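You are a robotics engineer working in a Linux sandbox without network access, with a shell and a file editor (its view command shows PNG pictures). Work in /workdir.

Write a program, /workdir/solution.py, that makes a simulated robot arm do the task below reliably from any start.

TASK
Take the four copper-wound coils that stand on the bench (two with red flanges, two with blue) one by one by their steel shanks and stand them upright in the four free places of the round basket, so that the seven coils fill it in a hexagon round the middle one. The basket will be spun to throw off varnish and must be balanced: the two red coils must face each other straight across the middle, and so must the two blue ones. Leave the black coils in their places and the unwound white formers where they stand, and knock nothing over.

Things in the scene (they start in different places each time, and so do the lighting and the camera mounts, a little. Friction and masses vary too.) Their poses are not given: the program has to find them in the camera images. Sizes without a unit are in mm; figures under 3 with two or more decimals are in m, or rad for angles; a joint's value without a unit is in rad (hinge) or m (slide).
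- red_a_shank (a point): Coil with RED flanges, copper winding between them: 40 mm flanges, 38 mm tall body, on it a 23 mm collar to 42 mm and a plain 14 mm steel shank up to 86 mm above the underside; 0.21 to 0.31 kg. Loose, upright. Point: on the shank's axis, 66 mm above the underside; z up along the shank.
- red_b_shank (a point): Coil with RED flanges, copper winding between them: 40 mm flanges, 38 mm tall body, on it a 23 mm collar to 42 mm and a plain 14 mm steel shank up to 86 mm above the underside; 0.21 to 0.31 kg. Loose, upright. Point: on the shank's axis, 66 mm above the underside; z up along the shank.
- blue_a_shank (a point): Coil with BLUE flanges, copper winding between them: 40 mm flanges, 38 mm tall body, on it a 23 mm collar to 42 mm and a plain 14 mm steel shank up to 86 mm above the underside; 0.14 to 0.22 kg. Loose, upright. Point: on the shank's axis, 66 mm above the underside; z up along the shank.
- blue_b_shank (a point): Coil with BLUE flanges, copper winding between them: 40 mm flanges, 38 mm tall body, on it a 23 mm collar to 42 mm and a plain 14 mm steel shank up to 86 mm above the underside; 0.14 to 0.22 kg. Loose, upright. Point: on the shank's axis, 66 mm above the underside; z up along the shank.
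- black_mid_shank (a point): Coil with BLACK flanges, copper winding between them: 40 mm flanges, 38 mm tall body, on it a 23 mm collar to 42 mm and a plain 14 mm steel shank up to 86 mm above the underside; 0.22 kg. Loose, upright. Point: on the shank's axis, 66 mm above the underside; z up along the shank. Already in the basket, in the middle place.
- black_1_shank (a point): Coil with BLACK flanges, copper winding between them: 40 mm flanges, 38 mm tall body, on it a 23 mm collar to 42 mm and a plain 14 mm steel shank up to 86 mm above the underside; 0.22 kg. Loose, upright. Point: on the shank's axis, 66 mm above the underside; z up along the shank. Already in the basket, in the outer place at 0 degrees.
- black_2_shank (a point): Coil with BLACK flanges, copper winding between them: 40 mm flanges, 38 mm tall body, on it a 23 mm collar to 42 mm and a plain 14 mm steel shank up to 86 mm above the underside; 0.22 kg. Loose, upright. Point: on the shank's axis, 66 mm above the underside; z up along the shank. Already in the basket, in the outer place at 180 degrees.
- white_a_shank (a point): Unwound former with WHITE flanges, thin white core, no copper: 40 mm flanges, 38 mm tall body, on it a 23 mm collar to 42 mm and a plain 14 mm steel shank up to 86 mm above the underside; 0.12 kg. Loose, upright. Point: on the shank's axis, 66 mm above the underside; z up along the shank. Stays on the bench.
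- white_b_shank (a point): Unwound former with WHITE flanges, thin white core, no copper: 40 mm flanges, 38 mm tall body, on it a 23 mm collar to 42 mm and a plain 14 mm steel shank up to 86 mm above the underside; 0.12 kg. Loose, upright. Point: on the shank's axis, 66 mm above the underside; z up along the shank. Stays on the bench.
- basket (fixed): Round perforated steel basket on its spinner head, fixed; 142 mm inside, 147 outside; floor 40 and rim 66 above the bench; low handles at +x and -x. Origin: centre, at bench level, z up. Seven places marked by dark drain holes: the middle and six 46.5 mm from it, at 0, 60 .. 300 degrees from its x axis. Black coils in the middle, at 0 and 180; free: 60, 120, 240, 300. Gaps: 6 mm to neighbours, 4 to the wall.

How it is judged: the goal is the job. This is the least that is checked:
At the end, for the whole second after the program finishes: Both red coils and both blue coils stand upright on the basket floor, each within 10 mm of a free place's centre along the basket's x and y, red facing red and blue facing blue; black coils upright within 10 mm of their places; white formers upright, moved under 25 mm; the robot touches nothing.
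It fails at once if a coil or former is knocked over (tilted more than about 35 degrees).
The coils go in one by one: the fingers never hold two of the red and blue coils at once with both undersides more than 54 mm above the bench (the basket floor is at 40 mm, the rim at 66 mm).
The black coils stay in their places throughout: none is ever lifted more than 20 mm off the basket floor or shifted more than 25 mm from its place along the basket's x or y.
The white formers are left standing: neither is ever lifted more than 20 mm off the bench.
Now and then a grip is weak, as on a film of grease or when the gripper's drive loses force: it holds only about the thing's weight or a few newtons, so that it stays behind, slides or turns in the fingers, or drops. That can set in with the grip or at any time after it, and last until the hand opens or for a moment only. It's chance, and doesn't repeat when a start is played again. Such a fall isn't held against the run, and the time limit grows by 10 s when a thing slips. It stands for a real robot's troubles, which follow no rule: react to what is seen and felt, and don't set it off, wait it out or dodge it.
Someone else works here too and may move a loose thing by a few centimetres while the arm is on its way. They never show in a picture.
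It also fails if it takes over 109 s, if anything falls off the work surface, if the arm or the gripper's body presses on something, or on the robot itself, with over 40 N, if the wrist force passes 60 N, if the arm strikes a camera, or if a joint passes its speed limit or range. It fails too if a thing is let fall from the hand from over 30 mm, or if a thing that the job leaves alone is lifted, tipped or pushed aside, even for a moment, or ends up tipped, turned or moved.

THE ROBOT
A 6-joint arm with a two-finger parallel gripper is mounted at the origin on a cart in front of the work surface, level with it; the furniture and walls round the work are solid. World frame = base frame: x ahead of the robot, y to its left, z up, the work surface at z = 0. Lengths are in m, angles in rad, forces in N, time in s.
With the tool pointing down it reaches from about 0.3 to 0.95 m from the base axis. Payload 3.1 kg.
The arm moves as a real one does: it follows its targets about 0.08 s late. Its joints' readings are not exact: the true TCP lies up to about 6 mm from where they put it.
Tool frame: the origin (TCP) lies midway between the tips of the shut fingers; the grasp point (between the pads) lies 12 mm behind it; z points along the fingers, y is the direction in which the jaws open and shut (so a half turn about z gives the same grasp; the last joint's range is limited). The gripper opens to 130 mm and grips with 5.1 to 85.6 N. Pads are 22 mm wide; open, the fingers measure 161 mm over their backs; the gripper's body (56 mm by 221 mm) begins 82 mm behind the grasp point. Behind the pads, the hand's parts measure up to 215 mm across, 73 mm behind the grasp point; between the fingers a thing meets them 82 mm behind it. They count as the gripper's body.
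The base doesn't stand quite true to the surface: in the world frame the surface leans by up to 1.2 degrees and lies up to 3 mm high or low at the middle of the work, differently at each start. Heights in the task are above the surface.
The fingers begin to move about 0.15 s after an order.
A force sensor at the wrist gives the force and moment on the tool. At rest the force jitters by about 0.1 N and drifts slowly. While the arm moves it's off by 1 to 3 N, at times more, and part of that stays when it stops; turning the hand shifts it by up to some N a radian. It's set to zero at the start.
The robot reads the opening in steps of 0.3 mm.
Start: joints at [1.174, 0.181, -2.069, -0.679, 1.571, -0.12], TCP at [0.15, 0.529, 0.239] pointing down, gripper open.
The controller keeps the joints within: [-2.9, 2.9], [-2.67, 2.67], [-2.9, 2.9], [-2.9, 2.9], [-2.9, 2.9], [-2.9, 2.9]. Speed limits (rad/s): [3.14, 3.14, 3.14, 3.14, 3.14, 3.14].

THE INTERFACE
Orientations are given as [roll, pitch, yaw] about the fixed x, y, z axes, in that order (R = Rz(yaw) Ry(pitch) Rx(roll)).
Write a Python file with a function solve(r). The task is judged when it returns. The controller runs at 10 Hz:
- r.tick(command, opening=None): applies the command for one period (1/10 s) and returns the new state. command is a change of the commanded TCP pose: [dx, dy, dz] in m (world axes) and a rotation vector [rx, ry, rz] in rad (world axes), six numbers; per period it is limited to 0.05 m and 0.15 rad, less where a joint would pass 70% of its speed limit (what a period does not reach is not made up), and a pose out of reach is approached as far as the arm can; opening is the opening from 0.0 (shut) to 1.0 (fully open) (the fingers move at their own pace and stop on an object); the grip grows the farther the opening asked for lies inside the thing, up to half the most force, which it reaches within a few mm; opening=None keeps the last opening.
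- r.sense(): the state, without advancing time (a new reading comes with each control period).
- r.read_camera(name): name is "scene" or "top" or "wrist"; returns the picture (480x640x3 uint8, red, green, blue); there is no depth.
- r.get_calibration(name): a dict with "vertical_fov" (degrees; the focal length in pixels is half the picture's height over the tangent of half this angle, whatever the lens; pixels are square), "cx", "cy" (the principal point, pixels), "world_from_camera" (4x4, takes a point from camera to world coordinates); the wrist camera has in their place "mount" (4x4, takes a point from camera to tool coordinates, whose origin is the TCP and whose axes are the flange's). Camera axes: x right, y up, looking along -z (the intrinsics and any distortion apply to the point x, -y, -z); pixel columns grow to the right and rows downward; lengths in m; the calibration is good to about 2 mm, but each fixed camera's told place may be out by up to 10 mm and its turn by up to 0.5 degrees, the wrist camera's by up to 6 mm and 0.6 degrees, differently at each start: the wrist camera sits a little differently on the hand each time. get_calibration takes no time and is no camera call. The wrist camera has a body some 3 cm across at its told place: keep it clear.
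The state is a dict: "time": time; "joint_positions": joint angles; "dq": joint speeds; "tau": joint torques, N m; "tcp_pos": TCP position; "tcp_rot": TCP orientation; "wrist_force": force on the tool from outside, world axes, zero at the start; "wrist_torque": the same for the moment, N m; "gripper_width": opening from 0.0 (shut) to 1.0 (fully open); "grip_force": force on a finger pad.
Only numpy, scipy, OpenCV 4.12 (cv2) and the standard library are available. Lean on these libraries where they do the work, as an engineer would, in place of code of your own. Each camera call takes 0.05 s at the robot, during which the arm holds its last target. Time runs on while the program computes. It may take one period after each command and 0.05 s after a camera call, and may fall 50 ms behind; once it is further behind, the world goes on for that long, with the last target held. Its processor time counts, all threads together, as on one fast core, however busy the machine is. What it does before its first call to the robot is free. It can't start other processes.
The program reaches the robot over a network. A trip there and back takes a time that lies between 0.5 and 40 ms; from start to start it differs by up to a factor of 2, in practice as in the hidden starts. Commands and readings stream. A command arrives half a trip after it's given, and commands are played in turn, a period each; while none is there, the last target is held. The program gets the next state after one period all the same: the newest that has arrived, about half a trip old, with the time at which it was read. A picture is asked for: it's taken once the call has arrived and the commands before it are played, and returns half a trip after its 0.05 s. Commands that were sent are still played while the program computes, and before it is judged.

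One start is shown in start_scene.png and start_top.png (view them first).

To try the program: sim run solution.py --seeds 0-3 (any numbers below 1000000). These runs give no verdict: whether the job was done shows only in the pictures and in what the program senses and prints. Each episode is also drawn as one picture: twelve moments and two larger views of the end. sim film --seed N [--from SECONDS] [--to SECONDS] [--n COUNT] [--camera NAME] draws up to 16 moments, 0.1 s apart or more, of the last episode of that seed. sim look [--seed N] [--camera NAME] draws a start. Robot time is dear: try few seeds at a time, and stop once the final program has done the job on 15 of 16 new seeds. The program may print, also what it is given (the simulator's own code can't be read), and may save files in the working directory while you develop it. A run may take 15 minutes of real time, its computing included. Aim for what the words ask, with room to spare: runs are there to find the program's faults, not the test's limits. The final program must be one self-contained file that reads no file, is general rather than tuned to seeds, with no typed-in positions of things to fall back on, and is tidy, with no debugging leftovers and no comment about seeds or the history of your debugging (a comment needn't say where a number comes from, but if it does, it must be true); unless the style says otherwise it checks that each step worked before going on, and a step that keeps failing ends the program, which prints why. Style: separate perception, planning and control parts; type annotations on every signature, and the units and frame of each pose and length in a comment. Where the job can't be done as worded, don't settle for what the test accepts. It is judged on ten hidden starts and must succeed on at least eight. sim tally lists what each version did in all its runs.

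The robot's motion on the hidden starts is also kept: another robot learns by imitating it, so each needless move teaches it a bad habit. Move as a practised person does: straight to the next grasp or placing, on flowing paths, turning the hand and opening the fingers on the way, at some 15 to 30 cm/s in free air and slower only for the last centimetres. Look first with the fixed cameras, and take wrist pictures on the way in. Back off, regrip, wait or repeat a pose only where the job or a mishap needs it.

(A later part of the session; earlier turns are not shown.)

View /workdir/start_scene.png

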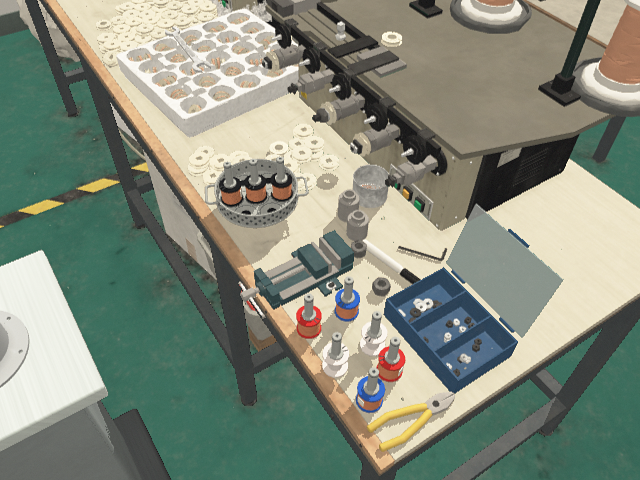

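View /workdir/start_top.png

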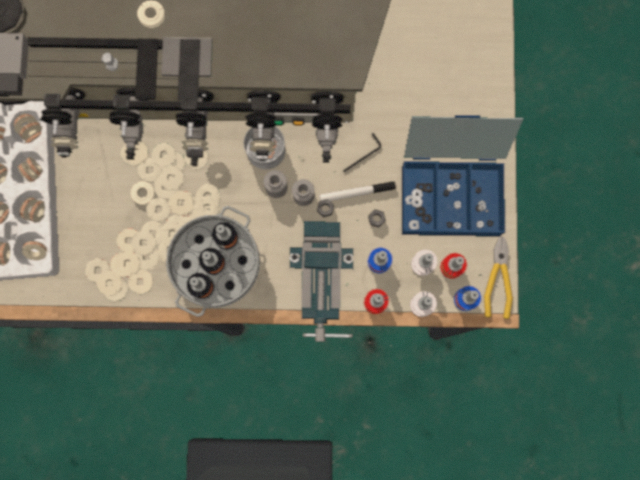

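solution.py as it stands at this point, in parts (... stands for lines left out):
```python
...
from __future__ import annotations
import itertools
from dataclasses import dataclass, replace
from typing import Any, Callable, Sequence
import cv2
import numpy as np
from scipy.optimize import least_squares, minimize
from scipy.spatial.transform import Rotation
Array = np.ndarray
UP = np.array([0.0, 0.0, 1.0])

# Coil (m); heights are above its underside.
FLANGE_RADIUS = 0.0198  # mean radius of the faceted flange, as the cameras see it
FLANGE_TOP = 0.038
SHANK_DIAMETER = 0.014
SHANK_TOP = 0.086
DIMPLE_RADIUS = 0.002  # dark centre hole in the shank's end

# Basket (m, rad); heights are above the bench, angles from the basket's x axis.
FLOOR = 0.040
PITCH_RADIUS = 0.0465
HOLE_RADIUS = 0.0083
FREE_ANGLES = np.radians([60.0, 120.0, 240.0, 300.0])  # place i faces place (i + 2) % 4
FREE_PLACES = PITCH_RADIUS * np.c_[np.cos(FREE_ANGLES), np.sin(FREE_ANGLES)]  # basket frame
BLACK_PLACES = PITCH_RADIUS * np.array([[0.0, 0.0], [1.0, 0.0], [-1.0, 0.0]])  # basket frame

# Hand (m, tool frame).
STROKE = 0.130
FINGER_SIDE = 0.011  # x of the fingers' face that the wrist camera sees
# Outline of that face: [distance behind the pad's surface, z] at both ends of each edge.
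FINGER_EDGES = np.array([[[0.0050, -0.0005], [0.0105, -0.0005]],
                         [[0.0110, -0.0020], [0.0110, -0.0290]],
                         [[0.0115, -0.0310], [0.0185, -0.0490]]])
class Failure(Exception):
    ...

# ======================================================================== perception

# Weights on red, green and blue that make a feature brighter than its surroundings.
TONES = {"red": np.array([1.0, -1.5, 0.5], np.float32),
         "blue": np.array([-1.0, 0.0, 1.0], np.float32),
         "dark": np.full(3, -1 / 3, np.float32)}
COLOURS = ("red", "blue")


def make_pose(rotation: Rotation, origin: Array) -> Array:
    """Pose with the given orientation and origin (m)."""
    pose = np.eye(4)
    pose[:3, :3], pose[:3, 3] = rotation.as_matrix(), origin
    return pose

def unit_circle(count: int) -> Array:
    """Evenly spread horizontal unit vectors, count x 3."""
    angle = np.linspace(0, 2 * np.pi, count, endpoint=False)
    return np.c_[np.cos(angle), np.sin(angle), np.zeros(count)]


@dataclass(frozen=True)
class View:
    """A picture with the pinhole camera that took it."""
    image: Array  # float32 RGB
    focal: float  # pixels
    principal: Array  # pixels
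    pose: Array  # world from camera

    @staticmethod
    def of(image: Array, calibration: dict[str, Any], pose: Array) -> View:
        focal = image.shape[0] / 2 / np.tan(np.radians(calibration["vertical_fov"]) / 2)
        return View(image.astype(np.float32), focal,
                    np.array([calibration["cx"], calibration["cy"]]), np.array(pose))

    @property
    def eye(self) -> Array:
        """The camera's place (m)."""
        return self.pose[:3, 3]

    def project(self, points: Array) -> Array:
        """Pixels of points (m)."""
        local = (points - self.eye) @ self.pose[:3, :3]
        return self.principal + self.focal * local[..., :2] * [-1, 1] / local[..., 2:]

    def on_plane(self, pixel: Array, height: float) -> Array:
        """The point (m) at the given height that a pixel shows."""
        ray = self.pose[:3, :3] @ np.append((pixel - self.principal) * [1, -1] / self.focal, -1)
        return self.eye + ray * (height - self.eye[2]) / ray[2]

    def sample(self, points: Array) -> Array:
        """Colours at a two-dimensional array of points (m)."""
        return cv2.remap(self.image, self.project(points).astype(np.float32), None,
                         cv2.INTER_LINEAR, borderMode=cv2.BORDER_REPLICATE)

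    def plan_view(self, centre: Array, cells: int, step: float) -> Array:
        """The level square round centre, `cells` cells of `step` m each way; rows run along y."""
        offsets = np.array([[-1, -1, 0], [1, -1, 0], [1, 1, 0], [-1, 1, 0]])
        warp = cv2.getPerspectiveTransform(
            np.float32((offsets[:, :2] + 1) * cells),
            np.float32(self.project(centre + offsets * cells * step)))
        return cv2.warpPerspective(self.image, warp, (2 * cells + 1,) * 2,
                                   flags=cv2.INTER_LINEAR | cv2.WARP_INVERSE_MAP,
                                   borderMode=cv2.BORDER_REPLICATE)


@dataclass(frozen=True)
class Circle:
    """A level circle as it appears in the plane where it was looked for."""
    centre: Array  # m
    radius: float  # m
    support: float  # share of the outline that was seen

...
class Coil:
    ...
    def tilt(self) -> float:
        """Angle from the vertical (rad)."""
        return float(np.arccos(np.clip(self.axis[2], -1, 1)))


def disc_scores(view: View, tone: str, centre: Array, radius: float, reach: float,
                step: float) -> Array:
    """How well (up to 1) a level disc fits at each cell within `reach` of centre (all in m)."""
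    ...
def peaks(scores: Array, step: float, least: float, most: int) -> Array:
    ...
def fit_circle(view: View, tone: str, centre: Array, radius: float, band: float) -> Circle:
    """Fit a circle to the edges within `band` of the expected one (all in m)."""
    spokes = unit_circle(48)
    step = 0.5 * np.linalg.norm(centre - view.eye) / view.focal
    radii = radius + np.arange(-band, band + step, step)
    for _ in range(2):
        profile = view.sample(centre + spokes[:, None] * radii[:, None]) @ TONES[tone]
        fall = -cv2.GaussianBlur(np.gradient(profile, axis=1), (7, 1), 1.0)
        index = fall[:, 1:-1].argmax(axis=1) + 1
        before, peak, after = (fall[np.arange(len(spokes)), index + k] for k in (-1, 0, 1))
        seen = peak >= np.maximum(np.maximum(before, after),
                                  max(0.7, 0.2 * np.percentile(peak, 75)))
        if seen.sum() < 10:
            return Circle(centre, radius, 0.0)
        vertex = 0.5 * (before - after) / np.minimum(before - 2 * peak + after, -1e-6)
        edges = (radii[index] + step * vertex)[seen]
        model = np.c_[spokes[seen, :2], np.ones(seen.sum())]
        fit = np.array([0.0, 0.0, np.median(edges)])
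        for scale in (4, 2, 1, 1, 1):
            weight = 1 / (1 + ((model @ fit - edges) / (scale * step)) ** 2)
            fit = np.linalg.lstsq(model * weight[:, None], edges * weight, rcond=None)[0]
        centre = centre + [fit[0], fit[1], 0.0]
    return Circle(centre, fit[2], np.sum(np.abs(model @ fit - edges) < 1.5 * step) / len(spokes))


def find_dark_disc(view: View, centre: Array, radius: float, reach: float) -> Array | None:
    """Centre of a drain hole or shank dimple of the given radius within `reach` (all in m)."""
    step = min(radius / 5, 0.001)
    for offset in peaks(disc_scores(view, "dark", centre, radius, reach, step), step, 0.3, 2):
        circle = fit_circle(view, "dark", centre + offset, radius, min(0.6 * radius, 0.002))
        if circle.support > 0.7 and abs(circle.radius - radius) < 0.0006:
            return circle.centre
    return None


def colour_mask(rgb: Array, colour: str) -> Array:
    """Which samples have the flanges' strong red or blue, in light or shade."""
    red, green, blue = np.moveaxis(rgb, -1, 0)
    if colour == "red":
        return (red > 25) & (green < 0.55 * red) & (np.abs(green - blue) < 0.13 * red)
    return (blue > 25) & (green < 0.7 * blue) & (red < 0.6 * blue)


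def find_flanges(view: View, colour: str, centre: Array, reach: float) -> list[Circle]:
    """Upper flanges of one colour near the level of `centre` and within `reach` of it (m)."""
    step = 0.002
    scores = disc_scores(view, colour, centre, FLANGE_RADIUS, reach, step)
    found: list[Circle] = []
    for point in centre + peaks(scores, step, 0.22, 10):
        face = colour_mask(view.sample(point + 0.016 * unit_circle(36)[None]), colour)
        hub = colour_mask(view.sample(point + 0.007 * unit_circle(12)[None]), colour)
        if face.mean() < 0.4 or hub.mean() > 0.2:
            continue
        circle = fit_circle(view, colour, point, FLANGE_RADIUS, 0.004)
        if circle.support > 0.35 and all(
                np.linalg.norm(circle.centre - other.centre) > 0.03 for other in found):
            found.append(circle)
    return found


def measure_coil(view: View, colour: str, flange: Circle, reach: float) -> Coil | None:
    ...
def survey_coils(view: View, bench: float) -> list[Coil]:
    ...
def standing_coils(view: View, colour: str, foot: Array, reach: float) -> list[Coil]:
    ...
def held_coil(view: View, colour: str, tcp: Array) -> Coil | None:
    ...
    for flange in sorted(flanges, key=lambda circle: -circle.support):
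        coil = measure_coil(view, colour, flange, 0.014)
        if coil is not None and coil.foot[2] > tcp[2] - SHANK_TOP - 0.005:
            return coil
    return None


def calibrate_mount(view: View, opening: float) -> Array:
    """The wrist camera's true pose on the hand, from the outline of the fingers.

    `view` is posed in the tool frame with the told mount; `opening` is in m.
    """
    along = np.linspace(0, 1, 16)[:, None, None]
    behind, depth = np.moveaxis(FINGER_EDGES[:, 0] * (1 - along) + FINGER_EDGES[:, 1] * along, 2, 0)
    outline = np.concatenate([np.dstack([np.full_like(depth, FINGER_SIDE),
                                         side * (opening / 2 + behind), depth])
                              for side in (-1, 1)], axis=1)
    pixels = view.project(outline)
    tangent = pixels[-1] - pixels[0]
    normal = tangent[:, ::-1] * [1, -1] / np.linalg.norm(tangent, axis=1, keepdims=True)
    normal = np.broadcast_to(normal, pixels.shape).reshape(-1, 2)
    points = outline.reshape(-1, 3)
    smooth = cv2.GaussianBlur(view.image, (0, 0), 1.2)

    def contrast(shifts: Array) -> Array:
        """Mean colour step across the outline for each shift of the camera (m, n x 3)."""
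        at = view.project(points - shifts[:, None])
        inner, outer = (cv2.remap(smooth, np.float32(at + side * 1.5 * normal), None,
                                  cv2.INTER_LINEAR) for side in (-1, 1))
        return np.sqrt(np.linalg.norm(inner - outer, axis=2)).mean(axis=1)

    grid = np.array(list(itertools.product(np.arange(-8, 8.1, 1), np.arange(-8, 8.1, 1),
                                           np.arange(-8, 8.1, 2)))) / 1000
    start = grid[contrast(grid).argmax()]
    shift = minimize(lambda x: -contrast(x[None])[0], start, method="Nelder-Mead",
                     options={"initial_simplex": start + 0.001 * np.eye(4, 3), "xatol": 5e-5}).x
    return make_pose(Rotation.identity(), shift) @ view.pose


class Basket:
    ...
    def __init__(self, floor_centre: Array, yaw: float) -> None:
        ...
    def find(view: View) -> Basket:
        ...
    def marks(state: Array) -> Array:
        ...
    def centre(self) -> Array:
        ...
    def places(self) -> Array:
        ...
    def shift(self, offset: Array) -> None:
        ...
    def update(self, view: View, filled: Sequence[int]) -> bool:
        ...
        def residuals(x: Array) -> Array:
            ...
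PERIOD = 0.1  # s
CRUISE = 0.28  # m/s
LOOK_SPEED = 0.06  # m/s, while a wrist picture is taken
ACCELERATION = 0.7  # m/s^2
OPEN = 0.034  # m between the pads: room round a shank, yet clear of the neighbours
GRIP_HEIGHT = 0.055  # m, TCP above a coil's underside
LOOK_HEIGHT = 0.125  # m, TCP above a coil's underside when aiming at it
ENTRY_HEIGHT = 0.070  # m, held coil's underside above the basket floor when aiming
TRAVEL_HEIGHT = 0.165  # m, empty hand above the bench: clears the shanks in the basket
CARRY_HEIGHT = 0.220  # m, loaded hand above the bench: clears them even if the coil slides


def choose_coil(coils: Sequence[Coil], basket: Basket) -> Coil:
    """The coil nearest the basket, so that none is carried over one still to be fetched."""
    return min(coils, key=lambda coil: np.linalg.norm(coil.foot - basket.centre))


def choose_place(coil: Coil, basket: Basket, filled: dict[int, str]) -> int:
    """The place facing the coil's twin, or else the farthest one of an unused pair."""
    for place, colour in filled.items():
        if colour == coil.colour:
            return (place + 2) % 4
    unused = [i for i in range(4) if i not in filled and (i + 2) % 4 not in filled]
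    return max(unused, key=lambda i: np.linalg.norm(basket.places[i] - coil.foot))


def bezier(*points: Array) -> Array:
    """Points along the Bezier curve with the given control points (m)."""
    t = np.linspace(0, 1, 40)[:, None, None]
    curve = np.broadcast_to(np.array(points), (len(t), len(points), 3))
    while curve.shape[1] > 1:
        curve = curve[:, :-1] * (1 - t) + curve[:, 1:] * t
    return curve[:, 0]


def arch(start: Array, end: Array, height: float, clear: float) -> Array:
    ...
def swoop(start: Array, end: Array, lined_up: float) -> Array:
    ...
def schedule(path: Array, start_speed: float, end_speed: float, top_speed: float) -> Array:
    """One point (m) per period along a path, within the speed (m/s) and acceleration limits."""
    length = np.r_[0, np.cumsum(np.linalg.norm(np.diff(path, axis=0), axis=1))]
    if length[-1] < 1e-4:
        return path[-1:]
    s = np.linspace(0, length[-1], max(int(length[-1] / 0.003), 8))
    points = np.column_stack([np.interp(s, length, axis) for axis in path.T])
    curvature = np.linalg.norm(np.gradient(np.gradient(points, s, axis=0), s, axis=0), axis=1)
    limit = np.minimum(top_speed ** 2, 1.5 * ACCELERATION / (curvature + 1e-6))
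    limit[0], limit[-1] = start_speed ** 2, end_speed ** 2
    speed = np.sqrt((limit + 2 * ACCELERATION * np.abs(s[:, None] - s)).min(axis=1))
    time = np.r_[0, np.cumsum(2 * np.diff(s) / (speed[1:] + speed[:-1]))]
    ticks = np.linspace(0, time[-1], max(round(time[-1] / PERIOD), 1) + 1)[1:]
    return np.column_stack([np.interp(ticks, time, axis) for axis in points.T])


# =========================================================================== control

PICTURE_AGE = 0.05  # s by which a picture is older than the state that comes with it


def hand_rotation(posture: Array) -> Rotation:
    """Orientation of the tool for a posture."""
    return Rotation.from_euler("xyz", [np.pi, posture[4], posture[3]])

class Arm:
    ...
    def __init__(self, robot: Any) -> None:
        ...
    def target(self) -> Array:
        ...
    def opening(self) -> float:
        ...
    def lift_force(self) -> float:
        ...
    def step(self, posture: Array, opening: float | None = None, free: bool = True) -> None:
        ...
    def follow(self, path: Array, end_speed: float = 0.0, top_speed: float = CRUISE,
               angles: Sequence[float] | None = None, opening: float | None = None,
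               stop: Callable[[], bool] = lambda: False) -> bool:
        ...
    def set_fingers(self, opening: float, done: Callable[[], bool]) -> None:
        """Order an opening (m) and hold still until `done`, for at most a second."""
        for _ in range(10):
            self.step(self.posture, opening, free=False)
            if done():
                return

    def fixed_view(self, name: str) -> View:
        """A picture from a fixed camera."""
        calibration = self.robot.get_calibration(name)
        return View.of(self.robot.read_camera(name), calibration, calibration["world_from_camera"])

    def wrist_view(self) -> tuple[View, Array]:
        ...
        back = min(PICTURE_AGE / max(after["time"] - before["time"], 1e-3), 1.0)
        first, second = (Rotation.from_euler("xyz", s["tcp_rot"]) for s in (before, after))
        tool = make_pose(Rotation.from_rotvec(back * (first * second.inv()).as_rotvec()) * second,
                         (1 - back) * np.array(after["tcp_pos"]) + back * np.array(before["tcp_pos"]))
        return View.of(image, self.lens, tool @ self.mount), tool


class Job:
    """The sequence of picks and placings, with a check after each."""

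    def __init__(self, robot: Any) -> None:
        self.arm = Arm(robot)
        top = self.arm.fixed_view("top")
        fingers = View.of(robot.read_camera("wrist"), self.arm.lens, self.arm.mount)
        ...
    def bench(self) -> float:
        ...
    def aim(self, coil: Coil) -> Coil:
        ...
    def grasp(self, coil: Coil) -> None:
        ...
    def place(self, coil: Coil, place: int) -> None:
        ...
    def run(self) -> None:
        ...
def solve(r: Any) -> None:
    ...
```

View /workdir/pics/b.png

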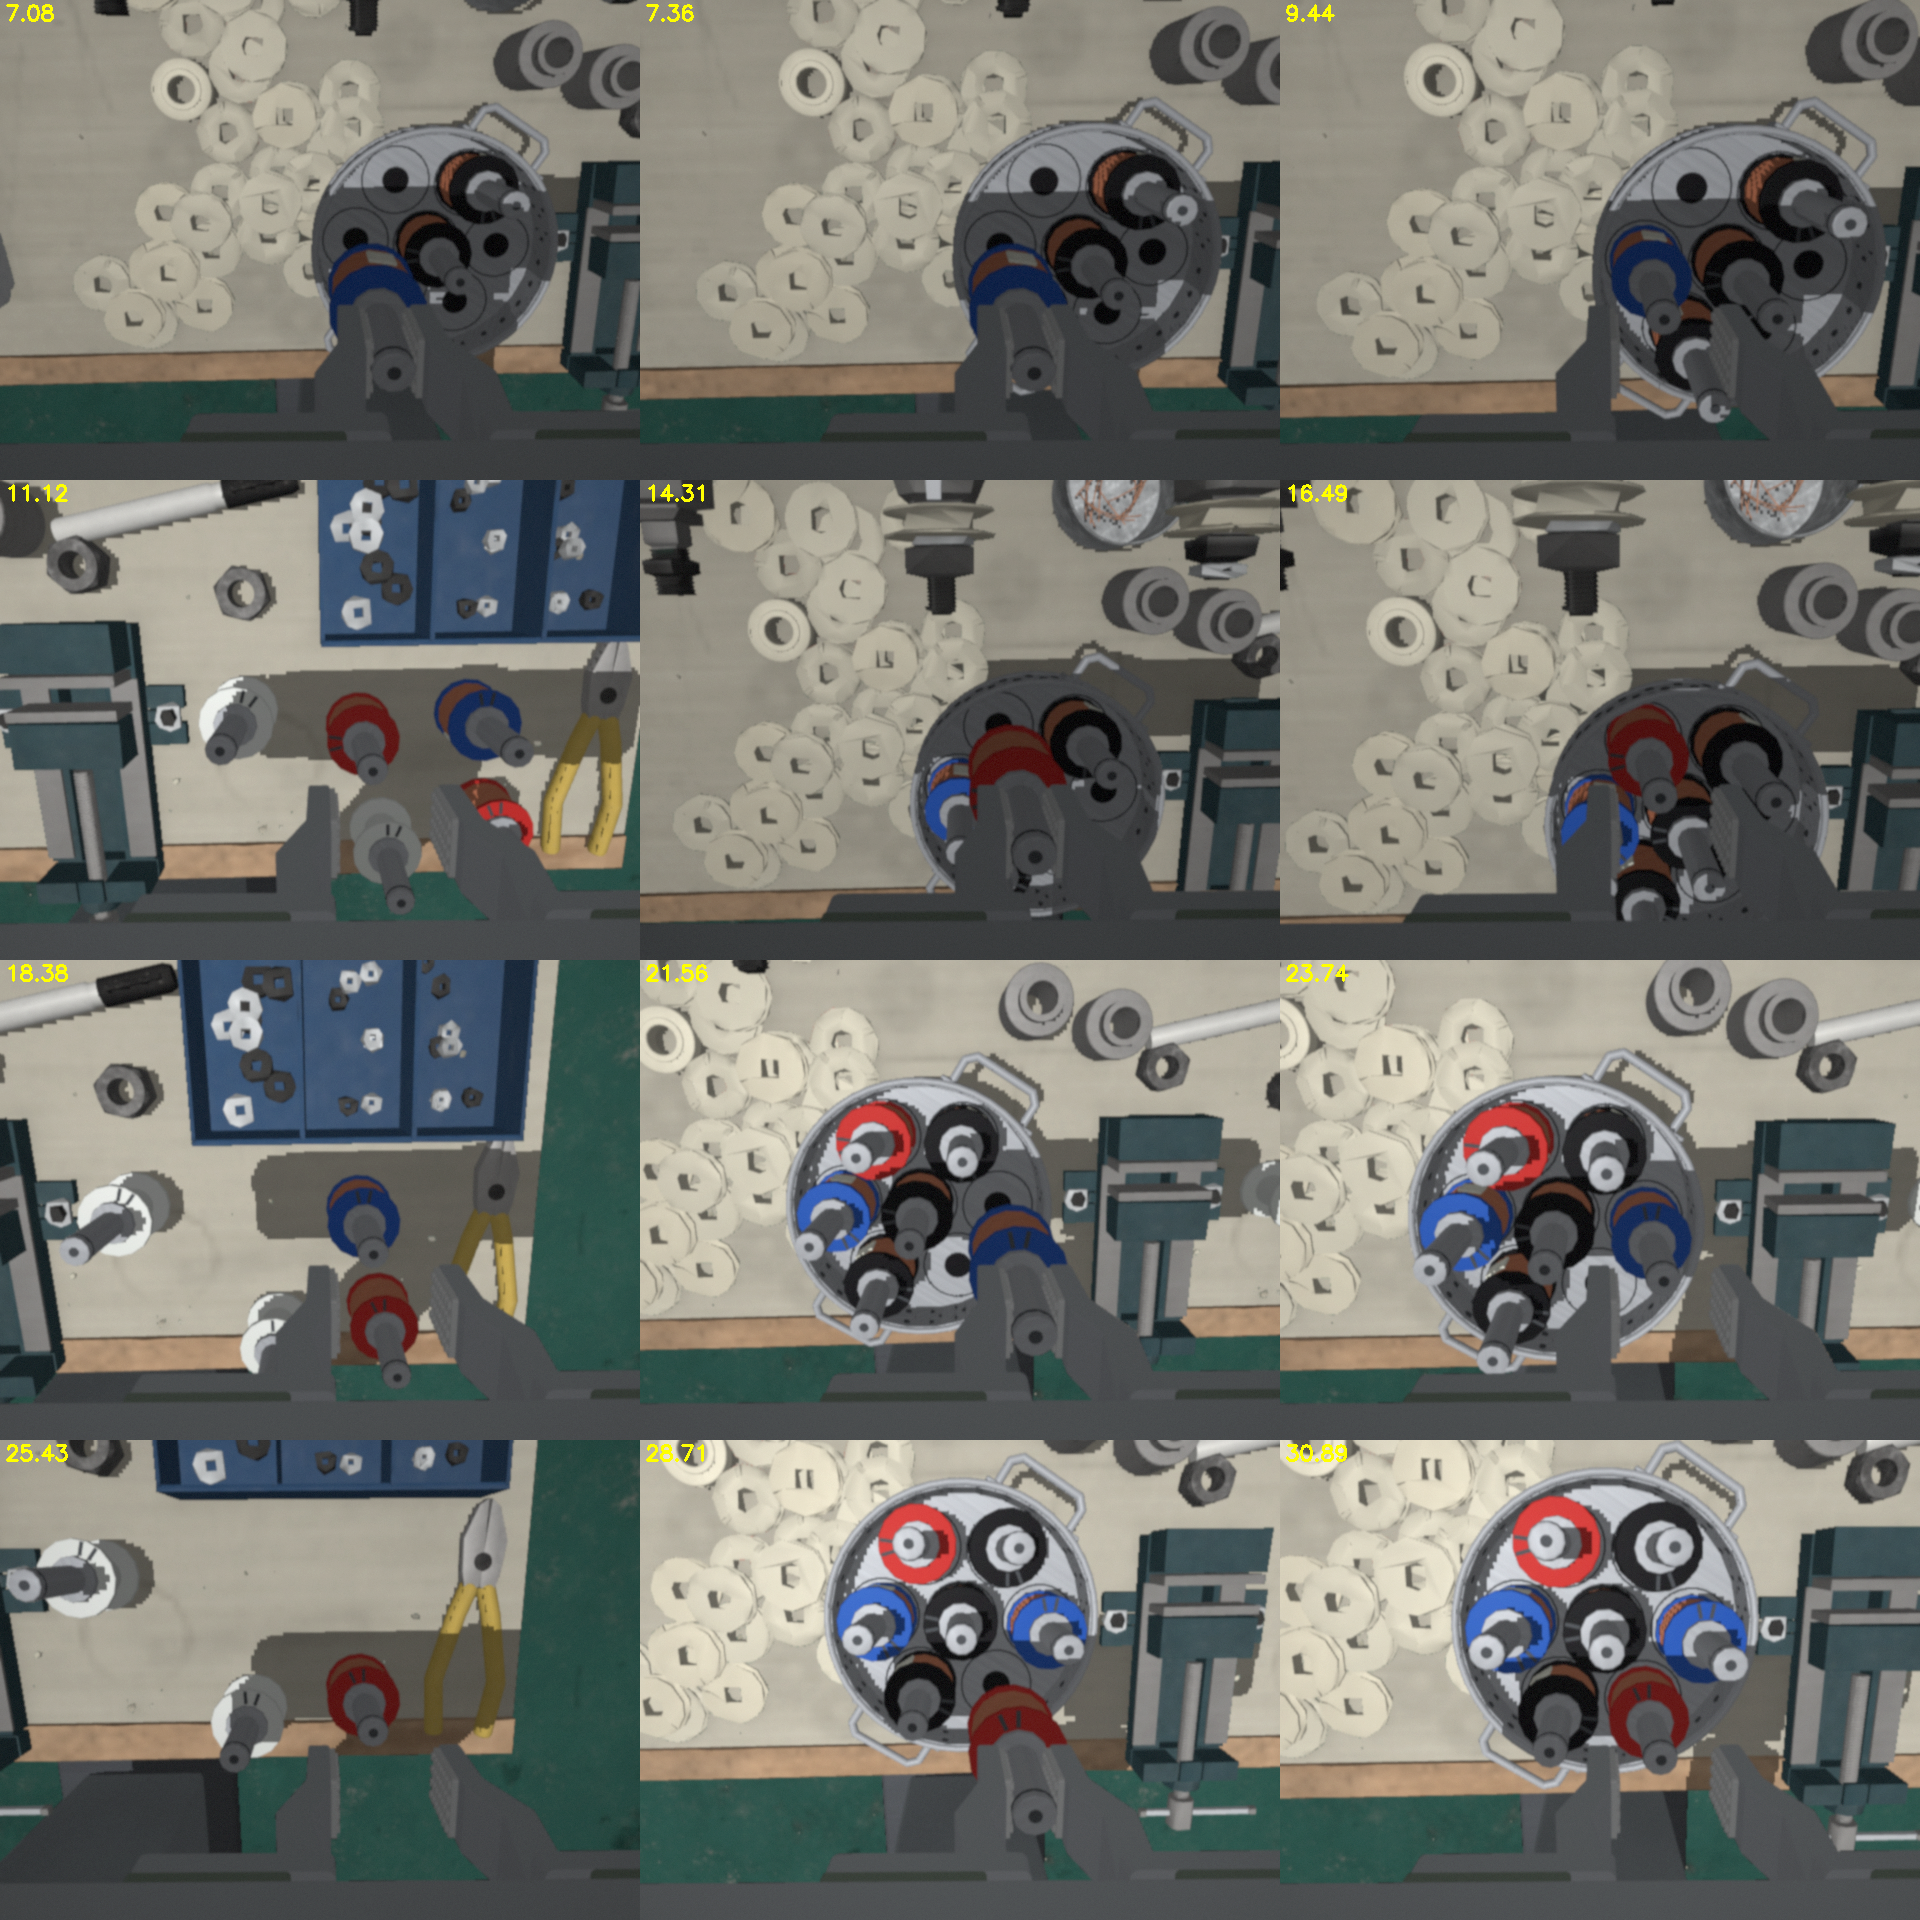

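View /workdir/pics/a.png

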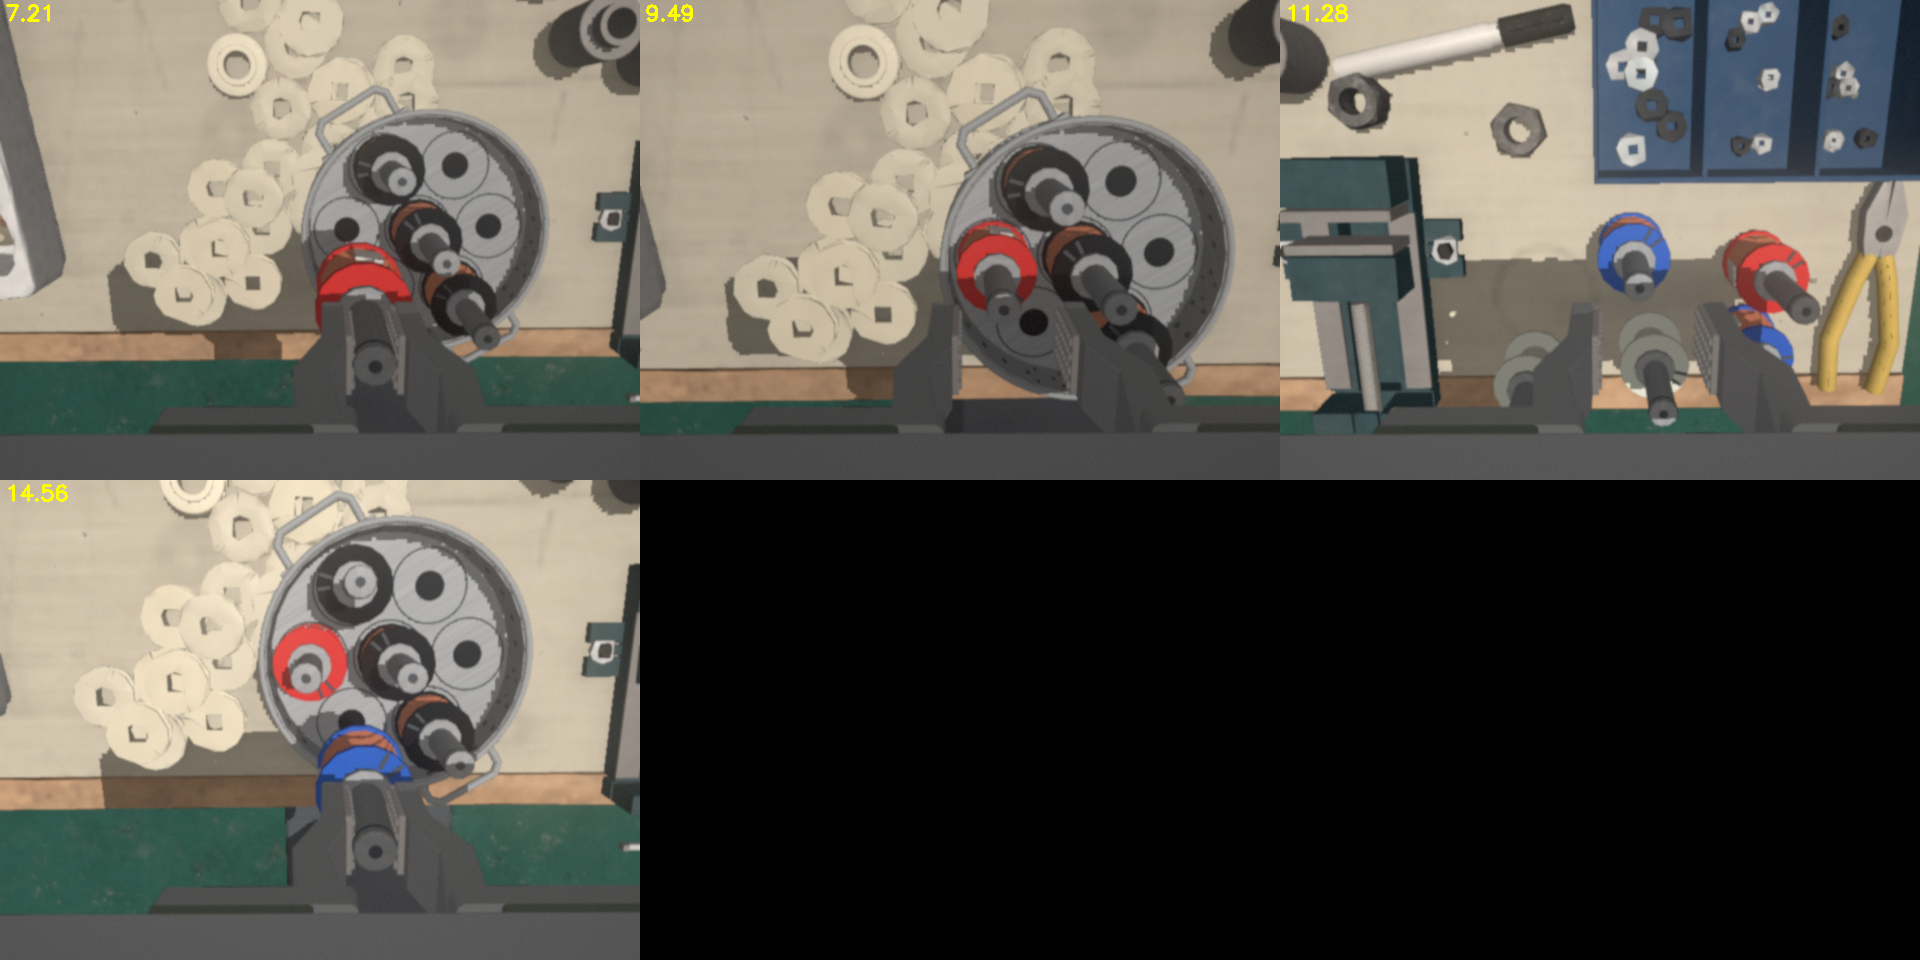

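```bash
cd /workdir; python3 - <<'E'
s=open('solution.py').read()
def cut(a,b,new):
    global s
    i=s.index(a);j=s.index(b,i) if b else len(s);s=s[:i]+new+s[j:]
def rep(a,b):
    global s
    assert a in s,a
    s=s.replace(a,b)
rep('''    support: float  # share of the outline that was seen
''','''    outline: Array  # the edge points that lie on it, m, n x 3

    @property
    def support(self) -> float:
        """Share of the outline that was seen."""
        return len(self.outline) / SPOKES
''')
rep('COLOURS = ("red", "blue")\n','COLOURS = ("red", "blue")\nSPOKES = 48  # directions in which a circle\'s edge is looked for\n')
rep("unit_circle(48)","unit_circle(SPOKES)")
rep("Circle(centre, radius, 0.0)","Circle(centre, radius, np.empty((0, 3)))")
cut("        centre = centre + [fit[0], fit[1], 0.0]","def find_dark_disc",'''        outline = (centre + spokes[seen] * edges[:, None])[np.abs(model @ fit - edges) < 2 * step]
        centre = centre + [fit[0], fit[1], 0.0]
    return Circle(centre, fit[2], outline)


''')
cut("def find_flanges","def calibrate_mount",'''def find_flanges(view: View, colour: str, centre: Array, reach: float,
                 share: float) -> list[Circle]:
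    """Upper flanges within `reach` (m) of `centre` and near its level, at least `share` in view."""
    step = 0.002
    scores = disc_scores(view, colour, centre, FLANGE_RADIUS, reach, step)
    found: list[Circle] = []
    for point in centre + peaks(scores, step, share / 2, 10):
        face = colour_mask(view.sample(point + 0.016 * unit_circle(36)[None]), colour)
        hub = colour_mask(view.sample(point + 0.007 * unit_circle(12)[None]), colour)
        if face.mean() < share or hub.mean() > 0.2:
            continue
        circle = fit_circle(view, colour, point, FLANGE_RADIUS, 0.004)
        if circle.support > share and all(
                np.linalg.norm(circle.centre - other.centre) > 0.03 for other in found):
            found.append(circle)
    return found


def fit_coil(view: View, flange: Circle, dimple: Array, guess: Coil, spread: Array) -> Coil | None:
    """The coil whose upper flange and dimple fit those seen; None if none does.

    `spread` says how far it is likely to be from `guess`: the gripped part of the shank
    along x, y and z (m), then the axis's x and y components.
    """
    rays = flange.outline - view.eye
    pixel = view.project(dimple)

    def coil_of(x: Array) -> Coil:
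        change = x * spread
        axis = guess.axis + np.append(change[3:], 0.0)
        axis /= np.linalg.norm(axis)
        return Coil(guess.colour, guess.foot + SHANK_GRIP * (guess.axis - axis) + change[:3], axis)

    def residuals(x: Array) -> Array:
        coil = coil_of(x)
        eye = view.eye - coil.foot - FLANGE_TOP * coil.axis
        rim = eye - rays * ((eye @ coil.axis) / (rays @ coil.axis))[:, None]
        return np.r_[(view.project(coil.foot + SHANK_TOP * coil.axis) - pixel) / 0.4,
                     (np.linalg.norm(rim, axis=1) - FLANGE_RADIUS) / 0.0006, x]

    fit = least_squares(residuals, np.zeros(5), method="lm")
    if np.abs(fit.x).max() > 3.5 or np.median(np.abs(fit.fun[:-5])) > 1:
        return None
    return coil_of(fit.x)


def survey_coils(view: View, bench: float) -> list[Coil]:
    """Rough places of the coils standing on the bench (height in m), from a distant view."""
    middle = view.on_plane(view.principal, bench + FLANGE_TOP)
    reach = np.linalg.norm(view.on_plane(view.principal * [0, 1], middle[2]) - middle)
    return [Coil(colour, flange.centre - FLANGE_TOP * UP, UP)
            for colour in COLOURS for flange in find_flanges(view, colour, middle, reach, 0.55)]


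def standing_coils(view: View, colour: str, foot: Array, reach: float) -> list[Coil]:
    """Upright coils of one colour within `reach` of `foot` (m), nearest first, from close by."""
    coils = []
    for flange in find_flanges(view, colour, foot + FLANGE_TOP * UP, reach, 0.35):
        centre = view.eye + (flange.centre - view.eye) * FLANGE_RADIUS / flange.radius
        guess = Coil(colour, centre - FLANGE_TOP * UP, UP)
        dimple = find_dark_disc(view, guess.foot + SHANK_TOP * UP, DIMPLE_RADIUS, 0.005)
        if dimple is not None:
            coils.append(fit_coil(view, flange, dimple, guess, np.r_[[0.02] * 3, 0.03, 0.03]))
    return sorted((coil for coil in coils if coil is not None),
                  key=lambda coil: np.linalg.norm(coil.foot - foot))


def held_coil(view: View, expected: Coil) -> Coil | None:
    """The coil in the fingers: as expected if that fits the view, else slid or turned."""
    firm = np.array([0.001, 0.0015, 0.0008, 0.02, 0.02])
    slipped = np.array([0.001, 0.0015, 0.02, 0.2, 0.02])
    for slide, spread in ((0.0, firm), (0.0, slipped), (0.012, slipped), (0.024, slipped)):
        guess = replace(expected, foot=expected.foot - slide * UP)
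        dimple = find_dark_disc(view, guess.foot + SHANK_TOP * guess.axis, DIMPLE_RADIUS, 0.006)
        if dimple is None:
            continue
        for flange in find_flanges(view, guess.colour, guess.foot + FLANGE_TOP * guess.axis,
                                   0.016, 0.2):
            coil = fit_coil(view, flange, dimple, guess, spread)
            if coil is not None:
                return coil
    return None


''')
rep("SHANK_TOP = 0.086\n","SHANK_GRIP = 0.070  # middle of the part that the pads hold\nSHANK_TOP = 0.086\n")
rep('''        return float(np.arccos(np.clip(self.axis[2], -1, 1)))
''','''        return float(np.arccos(np.clip(self.axis[2], -1, 1)))

    def moved(self, pose: Array) -> Coil:
        """The coil after a rigid motion or change of frame."""
        return Coil(self.colour, pose[:3] @ np.append(self.foot, 1), pose[:3, :3] @ self.axis)
''')
cut("def choose_place","def bezier",'''def choose_place(colour: str, basket: Basket, filled: dict[int, str]) -> int:
    """The place facing a coil's twin, or else the unused one from which most of the basket shows."""
    for place, other in filled.items():
        if other == colour:
            return (place + 2) % 4
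    unused = [i for i in range(4) if i not in filled and (i + 2) % 4 not in filled]
    return min(unused, key=lambda i: basket.places[i, 0])


def roomiest_spot(basket: Basket, place: int) -> Array:
    """The point (m) of a place that leaves the widest gap to the black coils, wall and others."""
    centre = basket.places[place]
    spots = centre + np.concatenate([r * unit_circle(16) for r in (0.0, 0.0005, 0.001, 0.0015)])
    others = np.delete(basket.marks(basket.state), place, axis=0)
    gaps = np.linalg.norm(spots[:, None, :2] - others[:, :2], axis=2).min(axis=1) - 2 * FLANGE_RADIUS
    wall = WALL_RADIUS - FLANGE_RADIUS - np.linalg.norm(spots - basket.centre, axis=1)
    # Brushing the wall is harmless, so its gap may be the smaller one.
    room = np.minimum(gaps, wall + 0.002) - 0.2 * np.linalg.norm(spots - centre, axis=1)
    return spots[room.argmax()]


''')
rep("HOLE_RADIUS = 0.0083\n","HOLE_RADIUS = 0.0083\nWALL_RADIUS = 0.071\n")
cut("PICTURE_AGE =","    def fixed_view",'''HOME = np.array([0.15, 0.529, 0.239])  # m, the controller's TCP target at the start
PICTURE_AGE = 0.05  # s by which a picture is older than the state that comes with it
TURN_RATE = 0.9  # rad/s, mean
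BUMP = 6.0  # N upward on a descending hand that means it has met something
TOUCH = 2.5  # N upward on a creeping hand that means the coil stands
TRIES = 4


def hand_rotation(posture: Array) -> Rotation:
    """Orientation of the tool for a posture."""
    return Rotation.from_euler("xyz", [np.pi, posture[4], posture[3]])


def tool_pose(state: dict[str, Any]) -> Array:
    """Pose of the tool as the robot reports it."""
    return make_pose(Rotation.from_euler("xyz", state["tcp_rot"]), state["tcp_pos"])


class Arm:
    """Streams paths to the robot and takes pictures that know where they were taken."""

    def __init__(self, robot: Any) -> None:
        self.robot = robot
        self.state: dict[str, Any] = robot.sense()
        self.posture = np.r_[HOME, self.state["tcp_rot"][2], 0.0]
        self.velocity = np.zeros(3)  # m/s
        self.sent = HOME  # m, the last position commanded
        self.trim = np.zeros(3)  # m, added to the target to cancel the servo's sideways error
        self.plumb_periods = 0  # for how long the hand has been going gently straight down
        self.lens: dict[str, Any] = robot.get_calibration("wrist")
        self.mount = np.array(self.lens["mount"])  # tool from camera

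    @property
    def target(self) -> Array:
        """Where the TCP is meant to be (m)."""
        return self.posture[:3].copy()

    @property
    def opening(self) -> float:
        """Distance between the pads (m)."""
        return self.state["gripper_width"] * STROKE

    @property
    def holding(self) -> bool:
        """Whether the pads are a shank's width apart."""
        return abs(self.opening - SHANK_DIAMETER) < 0.004

    @property
    def lift_force(self) -> float:
        """Upward force on the hand (N)."""
        return float(self.state["wrist_force"][2])

    def step(self, posture: Array, opening: float | None = None) -> None:
        """Command a posture, and an opening (m), for one period."""
        turn = (hand_rotation(posture) * hand_rotation(self.posture).inv()).as_rotvec()
        command = posture[:3] + self.trim
        self.state = self.robot.tick(np.r_[command - self.sent, turn].tolist(),
                                     None if opening is None else opening / STROKE)
        self.velocity = (posture[:3] - self.posture[:3]) / PERIOD
        plumb = np.linalg.norm(self.velocity[:2]) < 0.015 and -0.13 < self.velocity[2] < 0
        self.plumb_periods = self.plumb_periods + 1 if plumb else 0
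        if self.plumb_periods > 3:
            # The arm runs about one period behind its targets.
            error = self.posture[:2] - self.state["tcp_pos"][:2]
            self.trim[:2] = np.clip(self.trim[:2] + 0.25 * error, -0.003, 0.003)
        elif np.linalg.norm(self.velocity) > 0.15:
            self.trim *= 0.8
        self.posture, self.sent = posture, command

    def follow(self, path: Array, end_speed: float = 0.0, top_speed: float = CRUISE,
               angles: Sequence[float] | None = None, opening: float | None = None,
               stop: Callable[[], bool] = lambda: False) -> bool:
        """Run along a path (m), turning to `angles` (yaw, pitch); False if `stop` ended it."""
        points = schedule(path, np.linalg.norm(self.velocity), end_speed, top_speed)
        start = self.posture[3:]
        turn = np.zeros(2) if angles is None else np.array(angles) - start
        extra = int(np.abs(turn).max() / (TURN_RATE * PERIOD)) + 1 - len(points)
        points = np.r_[points, np.repeat(points[-1:], max(extra, 0), axis=0)]
        for share, point in zip(np.linspace(0, 1, len(points) + 1)[1:], points):
            self.step(np.r_[point, start + turn * share ** 2 * (3 - 2 * share)], opening)
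            if stop():
                return False
        return True

    def go(self, end: Array, end_speed: float = 0.0, top_speed: float = CRUISE,
           stop: Callable[[], bool] = lambda: False) -> bool:
        """Run straight to `end` (m); False if `stop` ended it."""
        return self.follow(np.array([self.target, end]), end_speed, top_speed, stop=stop)

    def brake(self, opening: float | None = None) -> None:
        """Come to rest along the present heading, ordering an opening (m) meanwhile."""
        velocity = self.velocity
        for share in (0.6, 0.25, 0.0):
            self.step(self.posture + np.r_[share * PERIOD * velocity, 0, 0], opening)

    def ease_off(self, opening: float | None = None) -> None:
        """Stop pressing down: take the target back to the height the hand has reached."""
        self.step(np.r_[self.posture[:2], self.state["tcp_pos"][2], self.posture[3:]], opening)

    def set_fingers(self, opening: float, done: Callable[[], bool]) -> bool:
        """Order an opening (m) and hold still until `done`; False if that takes too long."""
        for _ in range(8):
            self.step(self.posture, opening)
            if done():
                return True
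        return False

''')
cut("class Job:","def solve",'''class Mishap(Exception):
    """A pick or placing went wrong; the coil should be looked for near `foot` (m)."""

    def __init__(self, reason: str, foot: Array) -> None:
        super().__init__(reason)
        self.foot = foot


class Job:
    """The sequence of picks and placings, with a check after each step."""

    def __init__(self, robot: Any) -> None:
        self.arm = Arm(robot)
        top = self.arm.fixed_view("top")
        fingers = View.of(robot.read_camera("wrist"), self.arm.lens, self.arm.mount)
        self.arm.mount = calibrate_mount(fingers, self.arm.opening)
        self.basket = Basket.find(top)
        self.waiting = survey_coils(top, 0.0)
        self.filled: dict[int, str] = {}  # place -> colour
        self.top_error: Array | None = None  # m, wrist camera's reckoning less the top camera's
        if sorted(coil.colour for coil in self.waiting) != ["blue", "blue", "red", "red"]:
            raise Failure("two red and two blue coils are not to be seen on the bench")

    @property
    def bench(self) -> float:
        """Height of the bench (m)."""
        return self.basket.centre[2] - FLOOR

    def run(self) -> None:
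        """Move all four coils."""
        while self.waiting:
            coil = choose_coil(self.waiting, self.basket)
            self.waiting = [other for other in self.waiting if other is not coil]
            self.transfer(coil, choose_place(coil.colour, self.basket, self.filled))
        self.arm.brake()

    def transfer(self, coil: Coil, place: int) -> None:
        """Bring one coil to its place, starting afresh after a mishap."""
        for _ in range(TRIES):
            try:
                coil = self.aim(coil)
                in_hand = self.grasp(coil)
                self.carry(in_hand, place)
                self.insert(in_hand, place)
                self.verify(coil.colour, place)
                self.filled[place] = coil.colour
                return
            except Mishap as mishap:
                print(f"{self.arm.state['time']:.1f} s, {coil.colour} coil: {mishap}")
                coil = replace(coil, foot=mishap.foot)
        raise Failure(f"a {coil.colour} coil could not be placed in {TRIES} tries")

    def aim(self, coil: Coil) -> Coil:
        """Bring the open hand over a coil and return where it truly stands."""
        arm = self.arm
        over = coil.foot + (LOOK_HEIGHT + (0.045 if self.top_error is None else 0.0)) * UP
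        height = max(self.bench + TRAVEL_HEIGHT, (arm.target[2] + over[2]) / 2 + 0.01)
        arm.follow(arch(arm.target, over, height, 0.0), LOOK_SPEED, angles=(0, 0), opening=OPEN)
        for _ in range(TRIES):
            view, _ = arm.wrist_view()
            seen = standing_coils(view, coil.colour, coil.foot, 0.08)
            if not seen:
                raise Failure("coil not seen")
            offset = seen[0].foot - coil.foot
            print("aim", round(arm.state["time"], 2), offset * 1e3, np.degrees(seen[0].axis[:2]))#DBG
            if self.top_error is None:
                self.top_error = offset
                self.basket.shift(offset)
                self.waiting = [replace(other, foot=other.foot + offset) for other in self.waiting]
            coil = seen[0]
            if np.linalg.norm(coil.foot[:2] - arm.target[:2]) < 0.008:
                return coil
            over = coil.foot + (LOOK_HEIGHT - 0.01) * UP
            arm.follow(swoop(arm.target, over, over[2]), LOOK_SPEED)
        raise Failure(f"the hand does not get over the {coil.colour} coil")

    def grasp(self, coil: Coil) -> Coil:
        """Go down round the shank and grip it; returns the coil in the tool frame."""
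        arm = self.arm
        rest = arm.lift_force
        path = swoop(arm.target, coil.foot + GRIP_HEIGHT * UP, coil.foot[2] + SHANK_TOP + 0.004)
        if not arm.follow(path, top_speed=0.12, stop=lambda: arm.lift_force > rest + BUMP):
            arm.ease_off()
            trouble = "the fingers met something on the way down"
        else:
            arm.set_fingers(0.0, lambda: arm.opening < SHANK_DIAMETER + 0.001)
            print("grip", round(arm.opening*1e3,1), round(arm.state["grip_force"],1), (arm.state["tcp_pos"] - arm.target) * 1e3)#DBG
            if arm.holding:
                in_hand = coil.moved(np.linalg.inv(tool_pose(arm.state)))
                # The pads centre the shank and square it up between them.
                return Coil(coil.colour, in_hand.foot * [1, 0, 1], in_hand.axis * [1, 0, 1])
            arm.set_fingers(OPEN, lambda: arm.opening > OPEN - 0.010)
            trouble = "the fingers missed the shank"
        arm.go(np.append(arm.target[:2], coil.foot[2] + LOOK_HEIGHT))
        raise Mishap(trouble, coil.foot)

    def check_grip(self) -> None:
        """Stop and open the hand if the coil has slipped out of it."""
        if not self.arm.holding:
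            below = np.append(self.arm.state["tcp_pos"][:2], self.bench)
            self.arm.brake(OPEN)
            raise Mishap("it slipped out of the fingers", below)

    def carry(self, in_hand: Coil, place: int) -> None:
        """Lift the coil clear of its neighbours and bring it over its place."""
        arm = self.arm
        above = ENTRY_HEIGHT + (0.0 if self.filled else 0.025)
        over = self.basket.places[place] + (above + GRIP_HEIGHT) * UP
        arm.follow(arch(arm.target, over, self.bench + CARRY_HEIGHT, arm.target[2] + 0.075),
                   LOOK_SPEED, stop=lambda: not arm.holding)
        self.check_grip()

    def insert(self, in_hand: Coil, place: int) -> None:
        """Line the held coil up with its place, stand it on the floor and let go."""
        arm = self.arm
        for _ in range(TRIES):
            view, tool = arm.wrist_view()
            ok = self.basket.update(view, list(self.filled))
            held = held_coil(view, in_hand.moved(tool))
            if held is None:
                raise Failure("held coil not seen")
            print("entry", round(arm.state["time"], 2), ok, (held.foot - in_hand.moved(tool).foot) * 1e3, np.degrees(held.axis[:2]), (self.basket.places[place]-held.foot) * 1e3, (roomiest_spot(self.basket, place)-self.basket.places[place])*1e3, self.basket.state[:3] * 1e3)#DBG
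            in_hand = held.moved(np.linalg.inv(tool))
            goal = roomiest_spot(self.basket, place) - hand_rotation(arm.posture).apply(in_hand.foot)
            if np.linalg.norm(goal[:2] - arm.target[:2]) < 0.005:
                break
            over = goal + (ENTRY_HEIGHT - 0.01) * UP
            arm.follow(swoop(arm.target, over, over[2]), LOOK_SPEED)
        rest = arm.lift_force
        arm.follow(swoop(arm.target, goal + 0.030 * UP, goal[2] + 0.048), 0.06, top_speed=0.10)
        rest = arm.lift_force
        arm.go(goal + 0.002 * UP, 0.02, 0.06, stop=lambda: arm.lift_force > rest + BUMP)
        rest = arm.lift_force
        arm.go(goal - 0.005 * UP, 0.015, 0.015, stop=lambda: arm.lift_force > rest + TOUCH)
        print("down", (arm.state["tcp_pos"] - goal) * 1e3, round(arm.lift_force - rest,1))#DBG
        arm.ease_off(OPEN)
        arm.set_fingers(OPEN, lambda: arm.opening > OPEN - 0.010)

    def verify(self, colour: str, place: int) -> None:
        """Rise out of the basket and see that the coil stands in its place."""
        arm = self.arm
        centre = self.basket.places[place]
        arm.go(np.append(arm.target[:2], centre[2] + 0.11), 0.1)
        view, _ = arm.wrist_view()
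        seen = standing_coils(view, colour, centre, 0.02)
        print("placed", [((c.foot - centre) * 1e3, np.degrees(c.axis[:2])) for c in seen])#DBG


''')
rep('''    limit[0], limit[-1] = start''','''    limit = np.maximum(limit, start_speed ** 2 - 2 * ACCELERATION * s)
    limit[0], limit[-1] = start''')
open('solution.py','w').write(s)
E
cat > t3.py <<'E'
from solution import *
import pickle,glob,time,sys
np.set_printoptions(precision=1,suppress=True,linewidth=200)
for f in sys.argv[1:]:
    cal,log,pics=pickle.load(open(f,'rb'));c=cal['wrist'];print(f)
    M=calibrate_mount(View.of(pics[1][1],c,c['mount']),.13)
    for n,im,a,b,_ in pics[2:]:
        if n=='wrist' and b['grip_force']>1:
            T=tool_pose(b);v=View.of(im,c,T@M)
            for col in COLOURS:
              for dz in (0,-.01,-.022):
                e=Coil(col,np.array([0.001,0,.055+dz]),-UP);t=time.time();h=held_coil(v,e.moved(T))
                if h: h=h.moved(np.linalg.inv(T));print(round(b['time'],1),col,dz,h.foot*1e3,np.degrees(h.axis[:2]),round(time.time()-t,3))
E
python3 t3.py d/r_*
```

```text
d/r_24741725.pkl
7.2 red 0 [ 0.6 -0.6 55. ] [0.1 0.1] 0.01
7.2 red -0.01 [ 1.2 -0.3 47. ] [ 2.5 -0.6] 0.008
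7.2 red -0.022 [ 0.7 -0.5 54.8] [0.2 0.1] 0.009
14.6 blue 0 [ 0.6 -0.2 54.4] [-0.8 -0.1] 0.008
14.6 blue -0.01 [ 1.  -0.  46.5] [ 1.7 -0.8] 0.008
14.6 blue -0.022 [ 0.7 -0.2 52.1] [-0.1 -0.3] 0.012
d/r_24768085.pkl
7.1 blue 0 [ 2.2 -1.2 54.9] [-1.5  0.5] 0.008
7.1 blue -0.01 [ 2.5 -1.  47.2] [ 1.  -0.4] 0.008
7.1 blue -0.022 [ 2.3 -1.2 55.6] [-1.9  0.6] 0.01
7.4 blue 0 [ 2.1 -1.4 54.8] [-1.4  0.6] 0.007
7.4 blue -0.01 [ 2.5 -1.3 47.1] [ 1.1 -0.2] 0.008
7.4 blue -0.022 [ 2.2 -1.2 55.3] [-1.7  0.6] 0.01
14.3 red 0 [ 2.1 -1.4 54.2] [-2.   0.8] 0.008
14.3 red -0.01 [ 2.4 -1.2 46.5] [ 0.6 -0.1] 0.008
14.3 red -0.022 [10.7  0.4 45.7] [-10.1  -2.9] 0.017
21.6 blue 0 [ 2.4 -1.3 54.3] [-2.3  0.9] 0.008
21.6 blue -0.01 [ 2.7 -1.2 46.6] [0.4 0. ] 0.009
21.6 blue -0.022 [ 2.7 -1.3 53.2] [-2.1  0.8] 0.015
28.7 red 0 [ 1.9 -1.4 54.5] [-1.9  0.9] 0.007
28.7 red -0.01 [ 2.3 -1.3 46.5] [0.8 0. ] 0.008
28.7 red -0.022 [ 2.2 -1.4 53.6] [-1.7  0.8] 0.012
d/r_24799538.pkl
7.2 blue 0 [ 0.9  0.4 55.3] [-0.5 -0.4] 0.008
7.2 blue -0.01 [ 1.2  0.4 47.2] [ 2.1 -1.1] 0.009
7.2 blue -0.022 [ 0.9  0.4 56.8] [-1.  -0.2] 0.014
14.1 blue 0 [ 1.2 -0.6 54.5] [-1.6  0.7] 0.008
14.1 blue -0.01 [ 1.5 -0.4 46.9] [ 0.9 -0.2] 0.008
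14.1 blue -0.022 [ 1.3 -0.6 53.7] [-1.5  0.6] 0.015
21.5 red 0 [ 0.4 -0.3 53.4] [-2.   0.7] 0.008
21.5 red -0.01 [ 0.8 -0.  45.7] [ 0.6 -0.2] 0.008
21.5 red -0.022 [ 0.7 -0.1 48.4] [-0.4  0.1] 0.015
28.7 red 0 [ 1.  -0.5 53.6] [-2.3  1. ] 0.008
28.7 red -0.01 [ 1.3 -0.2 45.9] [ 0.4 -0. ] 0.008
28.7 red -0.022 [ 1.2 -0.3 49.5] [-0.9  0.4] 0.014
```

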